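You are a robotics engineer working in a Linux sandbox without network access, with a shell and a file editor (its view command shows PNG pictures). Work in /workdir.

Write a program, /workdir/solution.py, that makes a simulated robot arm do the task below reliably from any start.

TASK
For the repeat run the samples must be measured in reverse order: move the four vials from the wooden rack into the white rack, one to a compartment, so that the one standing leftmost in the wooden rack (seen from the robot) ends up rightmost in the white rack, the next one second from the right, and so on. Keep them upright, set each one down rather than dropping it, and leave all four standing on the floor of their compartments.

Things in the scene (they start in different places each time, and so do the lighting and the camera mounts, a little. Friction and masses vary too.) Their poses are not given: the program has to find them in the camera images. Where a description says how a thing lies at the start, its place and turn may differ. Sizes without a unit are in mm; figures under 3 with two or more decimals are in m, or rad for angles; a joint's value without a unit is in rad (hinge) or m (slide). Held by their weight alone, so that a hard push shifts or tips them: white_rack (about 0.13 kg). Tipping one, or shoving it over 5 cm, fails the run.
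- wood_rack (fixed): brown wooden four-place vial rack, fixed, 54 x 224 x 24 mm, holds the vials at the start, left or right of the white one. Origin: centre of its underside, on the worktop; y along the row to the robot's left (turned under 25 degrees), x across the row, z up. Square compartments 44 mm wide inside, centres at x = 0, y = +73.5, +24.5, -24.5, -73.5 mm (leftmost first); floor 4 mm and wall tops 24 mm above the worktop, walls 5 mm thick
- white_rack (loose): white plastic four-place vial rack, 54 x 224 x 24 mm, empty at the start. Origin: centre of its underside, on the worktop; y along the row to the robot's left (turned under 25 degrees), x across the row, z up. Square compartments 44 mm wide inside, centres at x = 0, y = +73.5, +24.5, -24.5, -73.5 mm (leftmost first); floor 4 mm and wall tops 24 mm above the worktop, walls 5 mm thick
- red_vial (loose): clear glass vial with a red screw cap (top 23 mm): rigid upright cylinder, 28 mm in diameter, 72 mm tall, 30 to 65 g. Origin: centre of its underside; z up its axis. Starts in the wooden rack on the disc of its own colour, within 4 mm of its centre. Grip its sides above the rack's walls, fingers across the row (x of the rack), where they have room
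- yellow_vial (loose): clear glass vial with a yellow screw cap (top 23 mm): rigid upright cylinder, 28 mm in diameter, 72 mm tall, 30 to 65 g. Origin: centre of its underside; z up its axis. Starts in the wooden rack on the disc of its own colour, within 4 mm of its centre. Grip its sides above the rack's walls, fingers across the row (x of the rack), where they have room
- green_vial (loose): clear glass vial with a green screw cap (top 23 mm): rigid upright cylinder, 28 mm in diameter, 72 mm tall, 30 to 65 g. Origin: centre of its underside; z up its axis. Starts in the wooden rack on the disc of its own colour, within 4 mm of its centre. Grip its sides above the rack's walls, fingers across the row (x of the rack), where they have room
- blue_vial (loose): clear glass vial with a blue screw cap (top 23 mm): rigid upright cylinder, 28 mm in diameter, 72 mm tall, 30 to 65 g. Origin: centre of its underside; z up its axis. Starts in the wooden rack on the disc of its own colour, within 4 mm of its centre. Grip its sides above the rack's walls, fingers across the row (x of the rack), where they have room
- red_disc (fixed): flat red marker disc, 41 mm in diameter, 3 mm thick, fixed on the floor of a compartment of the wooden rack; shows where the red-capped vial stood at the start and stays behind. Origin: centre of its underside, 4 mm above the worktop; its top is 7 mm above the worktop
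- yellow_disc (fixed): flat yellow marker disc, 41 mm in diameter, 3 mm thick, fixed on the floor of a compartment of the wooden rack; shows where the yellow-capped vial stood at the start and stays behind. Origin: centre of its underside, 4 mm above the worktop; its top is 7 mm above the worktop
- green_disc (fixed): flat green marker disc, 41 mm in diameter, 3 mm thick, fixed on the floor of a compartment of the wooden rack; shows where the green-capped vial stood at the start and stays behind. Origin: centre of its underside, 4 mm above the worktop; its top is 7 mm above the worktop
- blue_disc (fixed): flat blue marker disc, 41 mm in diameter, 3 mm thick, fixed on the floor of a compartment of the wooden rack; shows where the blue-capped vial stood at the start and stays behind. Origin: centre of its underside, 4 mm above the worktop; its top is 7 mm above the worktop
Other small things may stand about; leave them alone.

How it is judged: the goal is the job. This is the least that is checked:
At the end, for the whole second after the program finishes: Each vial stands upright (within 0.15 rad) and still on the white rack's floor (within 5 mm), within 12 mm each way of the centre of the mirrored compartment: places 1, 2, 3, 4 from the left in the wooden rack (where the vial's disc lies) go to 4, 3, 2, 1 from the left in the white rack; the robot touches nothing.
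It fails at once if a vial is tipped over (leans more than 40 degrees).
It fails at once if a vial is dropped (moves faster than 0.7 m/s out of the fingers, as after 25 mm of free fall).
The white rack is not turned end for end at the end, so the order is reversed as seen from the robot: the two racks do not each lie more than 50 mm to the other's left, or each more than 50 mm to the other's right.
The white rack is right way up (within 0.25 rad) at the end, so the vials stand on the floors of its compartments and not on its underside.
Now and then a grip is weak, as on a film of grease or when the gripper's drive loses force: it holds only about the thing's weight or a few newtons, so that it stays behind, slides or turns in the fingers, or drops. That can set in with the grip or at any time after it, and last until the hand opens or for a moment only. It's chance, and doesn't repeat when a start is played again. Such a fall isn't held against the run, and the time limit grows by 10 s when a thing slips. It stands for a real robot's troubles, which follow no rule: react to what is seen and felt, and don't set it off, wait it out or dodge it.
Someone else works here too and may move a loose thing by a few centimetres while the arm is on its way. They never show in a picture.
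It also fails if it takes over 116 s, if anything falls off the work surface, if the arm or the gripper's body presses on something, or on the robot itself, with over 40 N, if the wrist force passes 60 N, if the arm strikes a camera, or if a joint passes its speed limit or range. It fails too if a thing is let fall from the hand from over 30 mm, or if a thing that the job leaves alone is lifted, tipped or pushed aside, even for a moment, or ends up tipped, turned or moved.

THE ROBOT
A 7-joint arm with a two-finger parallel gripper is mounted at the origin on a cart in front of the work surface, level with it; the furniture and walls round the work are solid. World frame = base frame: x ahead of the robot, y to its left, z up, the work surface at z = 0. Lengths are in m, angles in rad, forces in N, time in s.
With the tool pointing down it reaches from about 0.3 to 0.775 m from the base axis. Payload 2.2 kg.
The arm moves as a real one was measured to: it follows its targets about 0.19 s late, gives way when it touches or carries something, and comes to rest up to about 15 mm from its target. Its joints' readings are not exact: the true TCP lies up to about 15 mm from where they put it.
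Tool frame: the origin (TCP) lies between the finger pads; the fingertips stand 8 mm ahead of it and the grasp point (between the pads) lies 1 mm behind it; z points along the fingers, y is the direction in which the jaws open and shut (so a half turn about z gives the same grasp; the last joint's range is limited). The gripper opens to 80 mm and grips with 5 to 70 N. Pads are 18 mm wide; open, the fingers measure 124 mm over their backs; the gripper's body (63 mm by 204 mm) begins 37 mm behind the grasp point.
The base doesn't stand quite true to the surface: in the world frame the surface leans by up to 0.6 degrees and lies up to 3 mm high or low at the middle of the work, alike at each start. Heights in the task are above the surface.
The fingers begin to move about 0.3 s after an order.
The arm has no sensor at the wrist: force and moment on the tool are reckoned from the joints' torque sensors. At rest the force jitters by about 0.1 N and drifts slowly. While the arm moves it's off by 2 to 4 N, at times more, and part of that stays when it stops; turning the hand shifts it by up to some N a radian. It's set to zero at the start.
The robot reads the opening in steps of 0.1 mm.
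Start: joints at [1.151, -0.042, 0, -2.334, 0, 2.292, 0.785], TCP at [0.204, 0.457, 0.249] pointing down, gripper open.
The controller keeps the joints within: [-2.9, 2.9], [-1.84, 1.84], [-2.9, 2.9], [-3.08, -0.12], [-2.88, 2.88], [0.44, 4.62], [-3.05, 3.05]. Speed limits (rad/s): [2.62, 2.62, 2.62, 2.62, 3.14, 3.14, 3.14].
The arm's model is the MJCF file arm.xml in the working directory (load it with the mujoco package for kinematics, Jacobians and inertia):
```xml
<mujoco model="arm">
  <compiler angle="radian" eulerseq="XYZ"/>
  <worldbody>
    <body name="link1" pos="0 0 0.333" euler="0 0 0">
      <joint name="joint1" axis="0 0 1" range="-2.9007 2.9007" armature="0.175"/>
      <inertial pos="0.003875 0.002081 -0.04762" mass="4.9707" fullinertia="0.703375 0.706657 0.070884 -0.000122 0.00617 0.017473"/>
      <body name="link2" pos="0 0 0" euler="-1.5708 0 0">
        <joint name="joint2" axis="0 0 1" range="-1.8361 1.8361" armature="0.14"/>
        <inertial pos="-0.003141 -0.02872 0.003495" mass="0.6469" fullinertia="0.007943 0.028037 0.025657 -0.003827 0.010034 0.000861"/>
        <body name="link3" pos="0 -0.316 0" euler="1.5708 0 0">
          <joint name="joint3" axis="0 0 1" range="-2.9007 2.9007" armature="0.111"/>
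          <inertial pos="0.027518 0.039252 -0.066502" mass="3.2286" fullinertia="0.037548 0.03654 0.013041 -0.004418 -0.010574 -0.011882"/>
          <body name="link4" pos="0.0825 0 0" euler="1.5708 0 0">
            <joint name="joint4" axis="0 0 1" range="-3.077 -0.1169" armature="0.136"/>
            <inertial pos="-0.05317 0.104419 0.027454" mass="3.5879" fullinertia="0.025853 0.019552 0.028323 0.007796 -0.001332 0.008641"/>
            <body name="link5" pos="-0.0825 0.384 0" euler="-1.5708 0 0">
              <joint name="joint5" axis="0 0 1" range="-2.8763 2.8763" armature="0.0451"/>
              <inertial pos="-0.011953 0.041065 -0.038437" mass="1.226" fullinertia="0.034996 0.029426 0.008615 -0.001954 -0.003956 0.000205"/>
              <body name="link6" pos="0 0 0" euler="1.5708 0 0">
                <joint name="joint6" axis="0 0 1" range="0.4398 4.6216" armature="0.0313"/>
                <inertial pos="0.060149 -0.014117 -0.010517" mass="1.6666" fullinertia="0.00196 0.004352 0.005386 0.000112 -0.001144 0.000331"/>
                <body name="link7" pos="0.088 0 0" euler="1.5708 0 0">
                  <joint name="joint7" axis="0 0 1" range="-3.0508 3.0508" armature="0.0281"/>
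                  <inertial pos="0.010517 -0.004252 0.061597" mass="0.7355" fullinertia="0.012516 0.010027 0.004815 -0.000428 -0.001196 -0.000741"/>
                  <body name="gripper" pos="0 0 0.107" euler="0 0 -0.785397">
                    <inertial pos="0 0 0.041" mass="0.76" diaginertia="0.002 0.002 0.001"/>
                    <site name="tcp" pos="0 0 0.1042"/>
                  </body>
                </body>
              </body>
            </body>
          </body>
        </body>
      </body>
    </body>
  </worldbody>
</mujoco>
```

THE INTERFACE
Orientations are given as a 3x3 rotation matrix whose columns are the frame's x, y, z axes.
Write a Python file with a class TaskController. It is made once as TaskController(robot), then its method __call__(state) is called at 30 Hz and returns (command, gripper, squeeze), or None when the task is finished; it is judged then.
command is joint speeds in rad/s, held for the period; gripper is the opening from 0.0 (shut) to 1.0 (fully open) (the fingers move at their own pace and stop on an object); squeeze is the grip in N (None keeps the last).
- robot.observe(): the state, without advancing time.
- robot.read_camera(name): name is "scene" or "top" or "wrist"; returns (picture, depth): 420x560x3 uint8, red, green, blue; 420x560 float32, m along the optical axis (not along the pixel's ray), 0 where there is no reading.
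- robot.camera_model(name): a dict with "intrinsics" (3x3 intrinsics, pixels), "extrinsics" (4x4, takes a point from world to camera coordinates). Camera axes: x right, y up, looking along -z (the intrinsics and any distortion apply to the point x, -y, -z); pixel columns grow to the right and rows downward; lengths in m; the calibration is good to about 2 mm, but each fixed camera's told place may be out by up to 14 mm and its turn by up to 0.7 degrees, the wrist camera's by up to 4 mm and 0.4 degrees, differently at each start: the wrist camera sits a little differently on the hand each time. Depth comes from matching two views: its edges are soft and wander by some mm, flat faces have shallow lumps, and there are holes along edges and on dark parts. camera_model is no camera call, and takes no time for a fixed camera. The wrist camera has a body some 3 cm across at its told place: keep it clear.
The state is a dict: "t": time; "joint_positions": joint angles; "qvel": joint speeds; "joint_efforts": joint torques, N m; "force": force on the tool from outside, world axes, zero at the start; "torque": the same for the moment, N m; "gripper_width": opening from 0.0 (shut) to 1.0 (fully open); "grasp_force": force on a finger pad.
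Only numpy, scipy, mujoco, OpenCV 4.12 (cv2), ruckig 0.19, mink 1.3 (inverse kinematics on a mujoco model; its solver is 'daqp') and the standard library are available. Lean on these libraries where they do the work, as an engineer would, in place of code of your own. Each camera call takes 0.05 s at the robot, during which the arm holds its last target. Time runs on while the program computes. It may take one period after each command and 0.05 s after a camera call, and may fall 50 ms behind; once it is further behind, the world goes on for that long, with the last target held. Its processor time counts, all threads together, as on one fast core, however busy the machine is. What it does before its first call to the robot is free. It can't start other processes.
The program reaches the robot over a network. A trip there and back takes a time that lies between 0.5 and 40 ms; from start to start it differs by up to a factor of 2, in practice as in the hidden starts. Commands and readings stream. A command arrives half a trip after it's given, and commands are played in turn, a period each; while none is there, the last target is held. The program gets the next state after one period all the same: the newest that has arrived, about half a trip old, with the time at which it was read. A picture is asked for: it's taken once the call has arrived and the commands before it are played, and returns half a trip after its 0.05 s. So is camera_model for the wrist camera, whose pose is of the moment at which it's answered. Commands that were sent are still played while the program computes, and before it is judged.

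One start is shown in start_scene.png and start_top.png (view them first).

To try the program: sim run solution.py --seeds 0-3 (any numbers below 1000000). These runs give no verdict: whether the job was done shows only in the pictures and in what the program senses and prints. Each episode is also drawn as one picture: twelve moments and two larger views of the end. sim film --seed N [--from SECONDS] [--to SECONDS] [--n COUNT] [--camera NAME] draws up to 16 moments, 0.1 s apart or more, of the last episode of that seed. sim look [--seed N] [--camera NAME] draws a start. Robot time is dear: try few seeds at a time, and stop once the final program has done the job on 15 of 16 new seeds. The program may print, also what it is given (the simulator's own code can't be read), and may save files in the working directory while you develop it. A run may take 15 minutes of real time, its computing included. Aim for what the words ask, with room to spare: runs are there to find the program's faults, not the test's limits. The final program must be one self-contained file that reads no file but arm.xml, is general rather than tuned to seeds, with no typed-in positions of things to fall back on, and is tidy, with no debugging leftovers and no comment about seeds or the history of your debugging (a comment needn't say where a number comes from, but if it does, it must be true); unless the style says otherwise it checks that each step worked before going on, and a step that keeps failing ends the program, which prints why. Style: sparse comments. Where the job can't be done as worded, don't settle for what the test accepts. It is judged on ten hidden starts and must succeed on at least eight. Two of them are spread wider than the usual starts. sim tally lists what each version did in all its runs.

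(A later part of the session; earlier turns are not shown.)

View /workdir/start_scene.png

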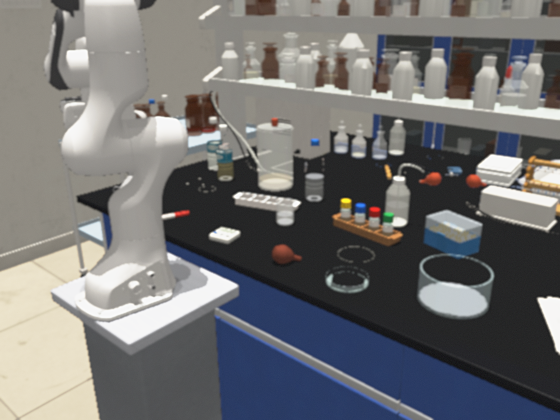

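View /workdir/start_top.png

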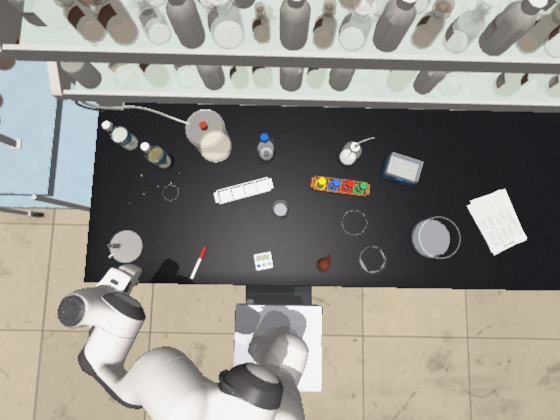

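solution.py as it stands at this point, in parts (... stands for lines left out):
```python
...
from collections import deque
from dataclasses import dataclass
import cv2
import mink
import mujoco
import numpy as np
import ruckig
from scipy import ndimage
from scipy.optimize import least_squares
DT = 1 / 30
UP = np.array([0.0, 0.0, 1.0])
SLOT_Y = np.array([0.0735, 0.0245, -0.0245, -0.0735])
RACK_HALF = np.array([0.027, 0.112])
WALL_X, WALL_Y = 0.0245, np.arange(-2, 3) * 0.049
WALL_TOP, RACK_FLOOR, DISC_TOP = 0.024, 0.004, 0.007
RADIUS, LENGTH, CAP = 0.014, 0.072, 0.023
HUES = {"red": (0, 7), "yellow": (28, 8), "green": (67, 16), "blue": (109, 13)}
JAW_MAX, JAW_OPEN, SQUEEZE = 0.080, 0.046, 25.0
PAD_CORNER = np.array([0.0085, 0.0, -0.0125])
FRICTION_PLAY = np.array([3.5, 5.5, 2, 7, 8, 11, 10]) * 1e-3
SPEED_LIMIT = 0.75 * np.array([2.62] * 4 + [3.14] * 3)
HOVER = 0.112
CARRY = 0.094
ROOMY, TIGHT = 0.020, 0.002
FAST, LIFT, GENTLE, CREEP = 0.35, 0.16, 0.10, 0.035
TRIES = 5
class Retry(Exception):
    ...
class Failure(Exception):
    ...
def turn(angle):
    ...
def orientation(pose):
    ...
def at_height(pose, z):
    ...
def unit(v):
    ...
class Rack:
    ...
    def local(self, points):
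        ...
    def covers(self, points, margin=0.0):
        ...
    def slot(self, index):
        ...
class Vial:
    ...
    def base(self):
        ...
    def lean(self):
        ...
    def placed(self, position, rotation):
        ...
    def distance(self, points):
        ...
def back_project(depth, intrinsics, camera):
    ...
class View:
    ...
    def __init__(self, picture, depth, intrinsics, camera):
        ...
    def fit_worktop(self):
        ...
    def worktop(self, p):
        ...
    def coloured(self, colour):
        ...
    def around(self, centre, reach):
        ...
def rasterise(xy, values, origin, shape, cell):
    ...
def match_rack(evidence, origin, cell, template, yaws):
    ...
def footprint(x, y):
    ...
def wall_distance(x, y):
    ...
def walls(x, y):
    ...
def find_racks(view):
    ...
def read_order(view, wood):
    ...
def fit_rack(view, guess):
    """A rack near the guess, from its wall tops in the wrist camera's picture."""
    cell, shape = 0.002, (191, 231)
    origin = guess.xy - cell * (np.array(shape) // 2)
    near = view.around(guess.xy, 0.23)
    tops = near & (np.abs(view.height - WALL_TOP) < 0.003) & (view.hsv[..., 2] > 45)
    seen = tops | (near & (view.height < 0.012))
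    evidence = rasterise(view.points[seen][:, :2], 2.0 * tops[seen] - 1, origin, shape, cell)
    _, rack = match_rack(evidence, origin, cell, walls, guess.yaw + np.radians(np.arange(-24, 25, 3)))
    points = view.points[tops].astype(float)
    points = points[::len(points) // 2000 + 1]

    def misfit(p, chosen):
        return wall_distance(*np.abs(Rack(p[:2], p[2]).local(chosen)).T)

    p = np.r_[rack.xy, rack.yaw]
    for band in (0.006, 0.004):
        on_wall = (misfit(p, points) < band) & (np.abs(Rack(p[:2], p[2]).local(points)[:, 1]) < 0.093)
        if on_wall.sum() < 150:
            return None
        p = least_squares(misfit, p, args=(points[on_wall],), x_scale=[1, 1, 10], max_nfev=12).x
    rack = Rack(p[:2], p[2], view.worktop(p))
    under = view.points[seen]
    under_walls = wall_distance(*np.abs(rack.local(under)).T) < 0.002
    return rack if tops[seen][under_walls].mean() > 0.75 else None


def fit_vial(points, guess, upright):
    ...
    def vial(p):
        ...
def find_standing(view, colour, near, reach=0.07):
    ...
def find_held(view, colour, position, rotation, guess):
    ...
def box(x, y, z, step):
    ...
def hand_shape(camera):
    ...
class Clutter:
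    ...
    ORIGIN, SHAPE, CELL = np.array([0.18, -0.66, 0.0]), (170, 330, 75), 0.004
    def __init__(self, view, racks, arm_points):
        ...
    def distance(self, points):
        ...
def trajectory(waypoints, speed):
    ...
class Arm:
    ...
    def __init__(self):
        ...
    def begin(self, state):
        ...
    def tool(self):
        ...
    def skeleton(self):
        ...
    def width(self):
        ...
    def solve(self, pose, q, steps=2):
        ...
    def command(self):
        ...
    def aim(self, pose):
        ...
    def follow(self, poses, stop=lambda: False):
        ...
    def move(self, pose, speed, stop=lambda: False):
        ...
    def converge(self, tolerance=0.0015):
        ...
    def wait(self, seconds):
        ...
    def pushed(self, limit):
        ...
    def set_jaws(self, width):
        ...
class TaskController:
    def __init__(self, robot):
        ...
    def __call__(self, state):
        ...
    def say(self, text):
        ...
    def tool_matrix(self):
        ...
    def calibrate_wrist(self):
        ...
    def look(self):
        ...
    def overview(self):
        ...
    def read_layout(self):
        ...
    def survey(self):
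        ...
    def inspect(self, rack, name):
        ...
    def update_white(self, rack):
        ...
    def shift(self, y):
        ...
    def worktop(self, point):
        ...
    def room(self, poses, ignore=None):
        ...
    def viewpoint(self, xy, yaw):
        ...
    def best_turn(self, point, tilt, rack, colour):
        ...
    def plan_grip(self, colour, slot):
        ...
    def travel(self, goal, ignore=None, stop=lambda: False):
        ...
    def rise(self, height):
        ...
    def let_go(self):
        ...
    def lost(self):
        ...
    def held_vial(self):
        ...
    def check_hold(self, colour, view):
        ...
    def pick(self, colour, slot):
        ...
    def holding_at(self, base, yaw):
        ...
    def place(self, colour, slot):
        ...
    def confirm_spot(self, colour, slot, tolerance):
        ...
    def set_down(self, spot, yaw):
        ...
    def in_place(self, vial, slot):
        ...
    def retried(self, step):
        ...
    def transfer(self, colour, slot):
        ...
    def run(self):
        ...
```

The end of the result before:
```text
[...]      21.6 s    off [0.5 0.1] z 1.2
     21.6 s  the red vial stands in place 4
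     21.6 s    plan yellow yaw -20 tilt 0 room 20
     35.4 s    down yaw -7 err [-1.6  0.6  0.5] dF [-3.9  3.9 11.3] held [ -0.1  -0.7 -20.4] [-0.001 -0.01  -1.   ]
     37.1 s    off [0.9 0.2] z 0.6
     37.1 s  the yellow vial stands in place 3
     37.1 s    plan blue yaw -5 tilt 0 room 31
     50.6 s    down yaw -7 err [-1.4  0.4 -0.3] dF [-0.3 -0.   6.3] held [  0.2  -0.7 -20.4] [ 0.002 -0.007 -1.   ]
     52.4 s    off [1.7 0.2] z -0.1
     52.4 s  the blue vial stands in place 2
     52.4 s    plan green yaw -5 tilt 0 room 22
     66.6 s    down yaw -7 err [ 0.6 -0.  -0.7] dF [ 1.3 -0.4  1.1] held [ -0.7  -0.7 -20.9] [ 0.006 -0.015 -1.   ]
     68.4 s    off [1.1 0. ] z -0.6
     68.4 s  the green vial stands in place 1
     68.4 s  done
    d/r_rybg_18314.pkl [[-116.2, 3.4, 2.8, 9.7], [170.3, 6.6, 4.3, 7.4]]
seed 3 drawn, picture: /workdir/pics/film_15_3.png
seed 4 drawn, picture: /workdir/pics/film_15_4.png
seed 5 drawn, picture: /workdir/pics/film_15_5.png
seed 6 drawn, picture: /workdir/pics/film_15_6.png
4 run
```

```bash
cd /workdir; cat > lk.py <<'E'
import pickle,sys,numpy as np,cv2
from solution import *
np.set_printoptions(precision=1,suppress=True,linewidth=220)
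L,P=pickle.load(open(sys.argv[1],'rb'));a,b=float(sys.argv[2]),float(sys.argv[3]);o=[]
for p in P:
    if a<=p['t']<=b:
        v=View(*p['pic'],p['K'],p['cam']);r=fit_rack(v,Rack(*p['white']))
        print('%.1f'%p['t'],p['who'],p['tool'][0]*1e3,'prior',p['white'][0]*1e3,'fit',r and (r.xy*1e3,np.degrees(r.yaw).round(1)),p['held'] and p['held'][0]*1e3)
        h=cv2.applyColorMap(np.clip((v.height+.005)/.1*255,0,255).astype('u1'),cv2.COLORMAP_TURBO);h[~v.valid]=0
        im=np.hstack([p['pic'][0][...,::-1],h]);cv2.putText(im,'%.1f %s'%(p['t'],p['who']),(5,25),0,.8,(0,255,255),2);o.append(cv2.resize(im,None,fx=.75,fy=.75))
o=o[:10]
if len(o)%2:o.append(o[0]*0)
cv2.imwrite(sys.argv[4] if len(sys.argv)>4 else 'a.png',np.vstack([np.hstack(o[i:i+2]) for i in range(0,len(o),2)]))
E
python lk.py d/r_bgyr_18318.pkl 44 56; python lk.py d/r_gbyr_18334.pkl 58 86 b.png;  python lk.py d/r_rbyg_18312.pkl 26 38 c.png
```

View /workdir/a.png

View /workdir/b.png

```text
44.4 pick [451.5 276.9  72.4] prior [ 608.8 -259.8] fit None None
46.5 pick [451.  277.2 160.3] prior [ 608.8 -259.8] fit None [ -6.3  -0.  -11.6]
49.2 confirm_spot [ 615.7 -234.3  164. ] prior [ 608.8 -259.8] fit None [ -6.2  -0.2 -11.9]
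51.1 inspect [ 606.6 -270.2  180.2] prior [ 608.8 -259.8] fit (array([ 608.9, -260.4]), np.float64(-14.2)) [ -5.9  -0.5 -11.9]
53.1 confirm_spot [ 614.7 -235.9  164.8] prior [ 608.9 -260.4] fit None [ -5.9  -0.5 -11.9]
55.0 inspect [ 606.8 -270.6  180.3] prior [ 608.9 -260.4] fit (array([ 608.6, -260.5]), np.float64(-14.2)) [ -6.   -0.4 -11.9]
60.9 pick [ 541.1 -307.3  157.2] prior [529.6 325. ] fit None [  0.2  -0.  -20.4]
64.7 confirm_spot [555.9 393.6 151.9] prior [529.6 325. ] fit (array([530.3, 325.7]), np.float64(-20.6)) [  0.4  -0.7 -20.5]
67.0 confirm_spot [557.4 394.8  92.9] prior [530.3 325.7] fit None [  0.3  -0.5 -20.5]
68.9 confirm_spot [556.2 394.1 151.2] prior [530.3 325.7] fit (array([530.2, 324.9]), np.float64(-20.5)) [  0.2  -0.8 -20.5]
71.3 confirm_spot [557.  393.3  92.5] prior [530.2 324.9] fit None [  0.3  -0.6 -20.5]
73.2 confirm_spot [555.9 393.2 151.4] prior [530.2 324.9] fit (array([530.2, 324.8]), np.float64(-20.5)) [  0.2  -0.7 -20.5]
75.1 confirm_spot [557.  393.7  92.7] prior [530.2 324.8] fit None [  0.2  -0.6 -20.5]
77.0 confirm_spot [556.  393.  151.2] prior [530.2 324.8] fit (array([530.2, 324.9]), np.float64(-20.6)) [  0.3  -0.5 -20.5]
78.9 confirm_spot [556.9 393.5  92.5] prior [530.2 324.9] fit None [  0.2  -0.6 -20.5]
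80.8 confirm_spot [555.6 393.3 151.3] prior [530.2 324.9] fit (array([530. , 324.8]), np.float64(-20.8)) [  0.3  -0.7 -20.5]
82.6 confirm_spot [556.8 393.3  92.4] prior [530.  324.8] fit (array([529. , 326.3]), np.float64(-21.4)) [  0.3  -0.8 -20.5]
85.8 transfer [554.7 394.3 114.3] prior [529.  326.3] fit (array([530.2, 325.7]), np.float64(-20.4)) None
26.6 pick [ 560.  -204.7  156.9] prior [436.9 227.8] fit None [  1.1  -0.  -20. ]
29.1 confirm_spot [432.3 204.1 150.9] prior [436.9 227.8] fit (array([437. , 227.9]), np.float64(-14.9)) [  1.1  -0.4 -20.1]
31.4 confirm_spot [432.  203.7  92. ] prior [437.  227.9] fit (array([450. , 275.6]), np.float64(-14.9)) [  1.1  -0.4 -20.2]
33.4 confirm_spot [431.9 204.1 151. ] prior [437.  227.9] fit (array([437.7, 227.7]), np.float64(-14.9)) [  1.   -0.3 -20.3]
35.7 confirm_spot [432.8 203.2  92. ] prior [437.7 227.7] fit (array([437.3, 228.1]), np.float64(-14.9)) [  1.   -0.5 -20.2]
```

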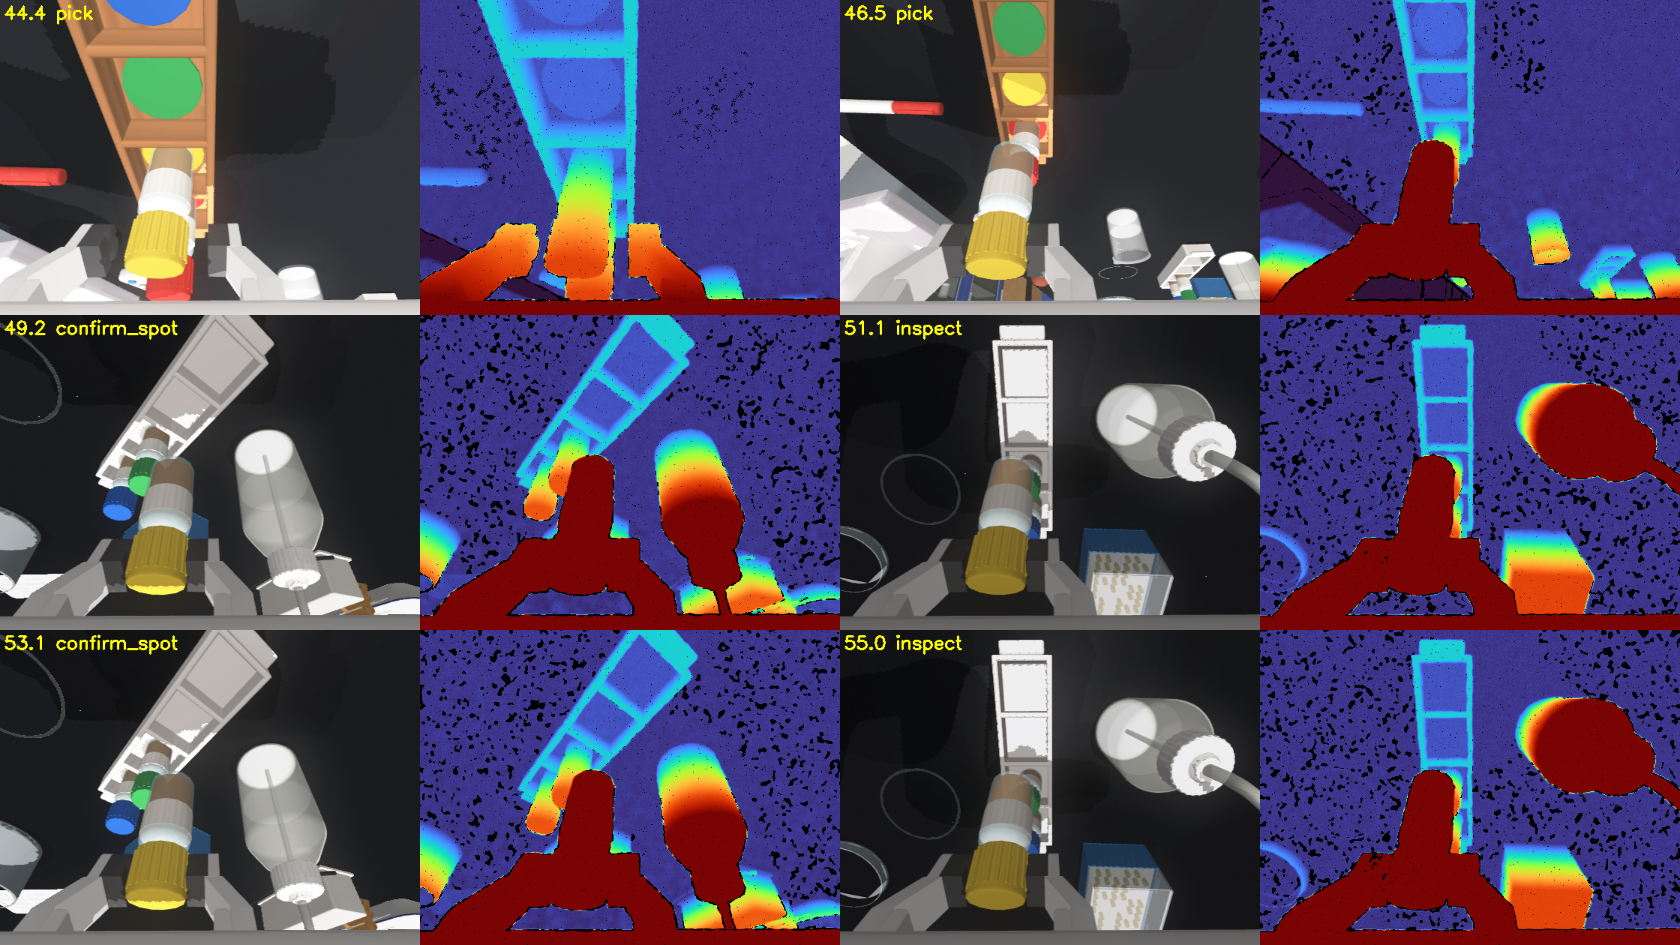

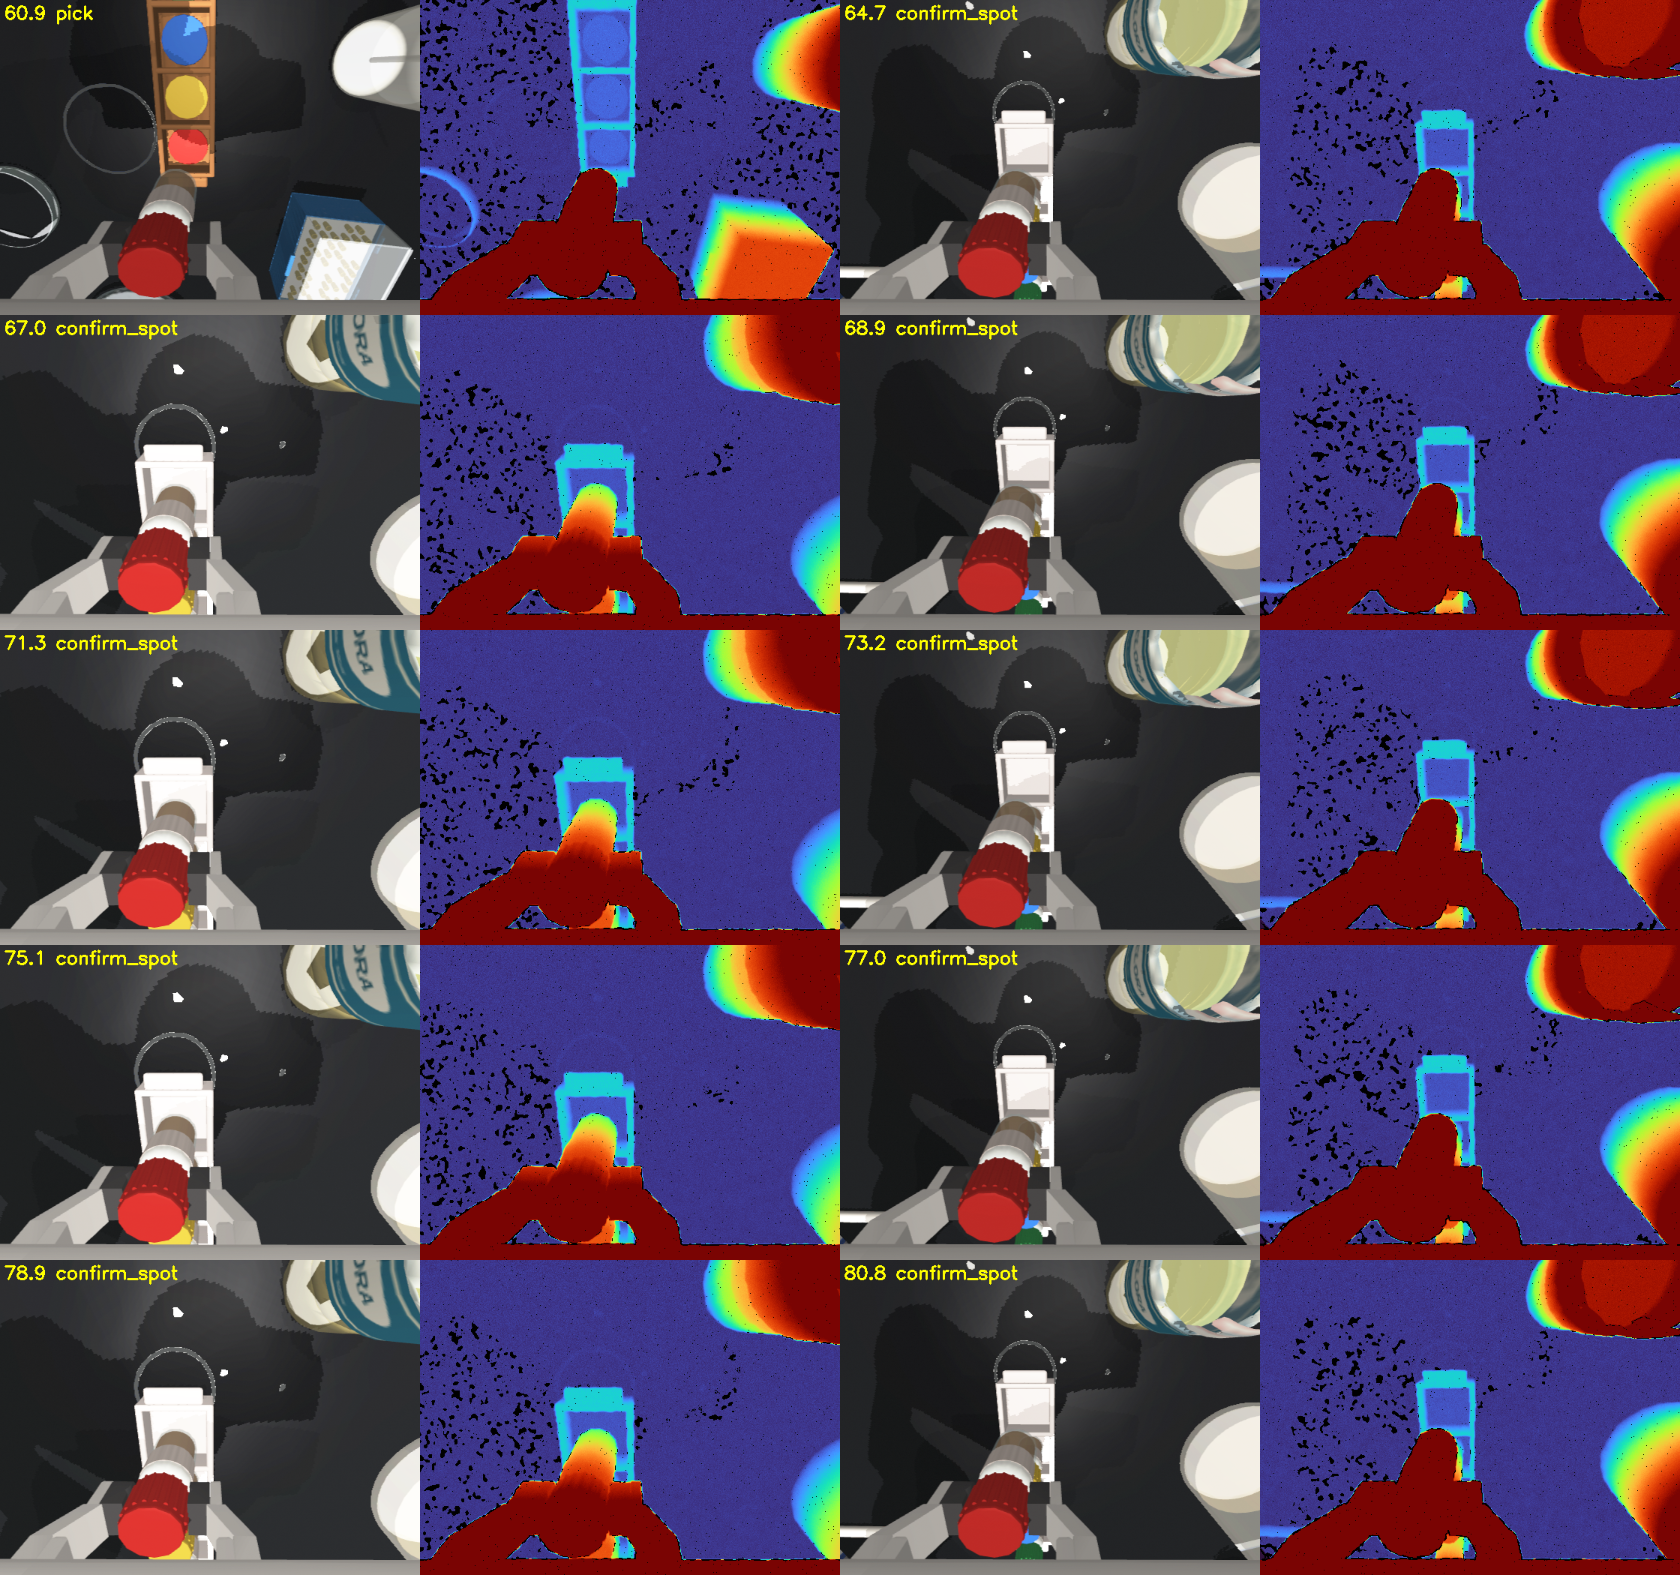

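```bash
cd /workdir; cat > dbg.py <<'E'
import pickle,sys,numpy as np,cv2,inspect,solution
from solution import *
src=inspect.getsource(fit_rack).replace("    points = view.points[tops].astype","    print(_,rack);E.append(evidence)\n    points = view.points[tops].astype").replace("    return rack if","    print(rack,tops[seen][under_walls].mean(),on_wall.sum())\n    return rack if")
E=[];exec(src)
for f,t in (('d/r_bgyr_18318.pkl',49.2),('d/r_gbyr_18334.pkl',67.0),('d/r_rbyg_18312.pkl',31.4)):
    L,P=pickle.load(open(f,'rb'));p=min(P,key=lambda p:abs(p['t']-t));v=View(*p['pic'],p['K'],p['cam']);print(p['white'],p['K'][0]);fit_rack(v,Rack(*p['white']))
cv2.imwrite('a.png',cv2.resize(np.hstack([(e+1)*127 for e in E]).astype('u1'),None,fx=3,fy=3))
E
python dbg.py
```

View /workdir/a.png

```text
(array([ 0.60882821, -0.25981626]), np.float64(-0.24682220608201755)) [313.60263082   0.         280.12317844]
1.1705216 Rack(xy=array([ 0.61082821, -0.26181626]), yaw=np.float64(-0.24682220608201755), z=0.0)
Rack(xy=array([ 0.60882893, -0.2593993 ]), yaw=np.float64(-0.247197947852955), z=np.float64(0.012061248764286442)) 0.7275246305418719 855
(array([0.53028069, 0.32567505]), np.float64(-0.3595881993970486)) [313.60263082   0.         280.12317844]
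0.6052276 Rack(xy=array([0.54428069, 0.37167505]), yaw=np.float64(-0.46430795451670837), z=0.0)
Rack(xy=array([0.54624555, 0.37317754]), yaw=np.float64(-0.42552589775131655), z=np.float64(0.006820140600632382)) 0.4280338664158043 923
(array([0.4370125 , 0.22785729]), np.float64(-0.2607448333758924)) [313.60263082   0.         280.12317844]
0.99293154 Rack(xy=array([0.4490125 , 0.27585729]), yaw=np.float64(-0.2607448333758924), z=0.0)
Rack(xy=array([0.45002141, 0.27561832]), yaw=np.float64(-0.260350447240282), z=np.float64(0.005504090341104558)) 0.8859226640979772 1790
```

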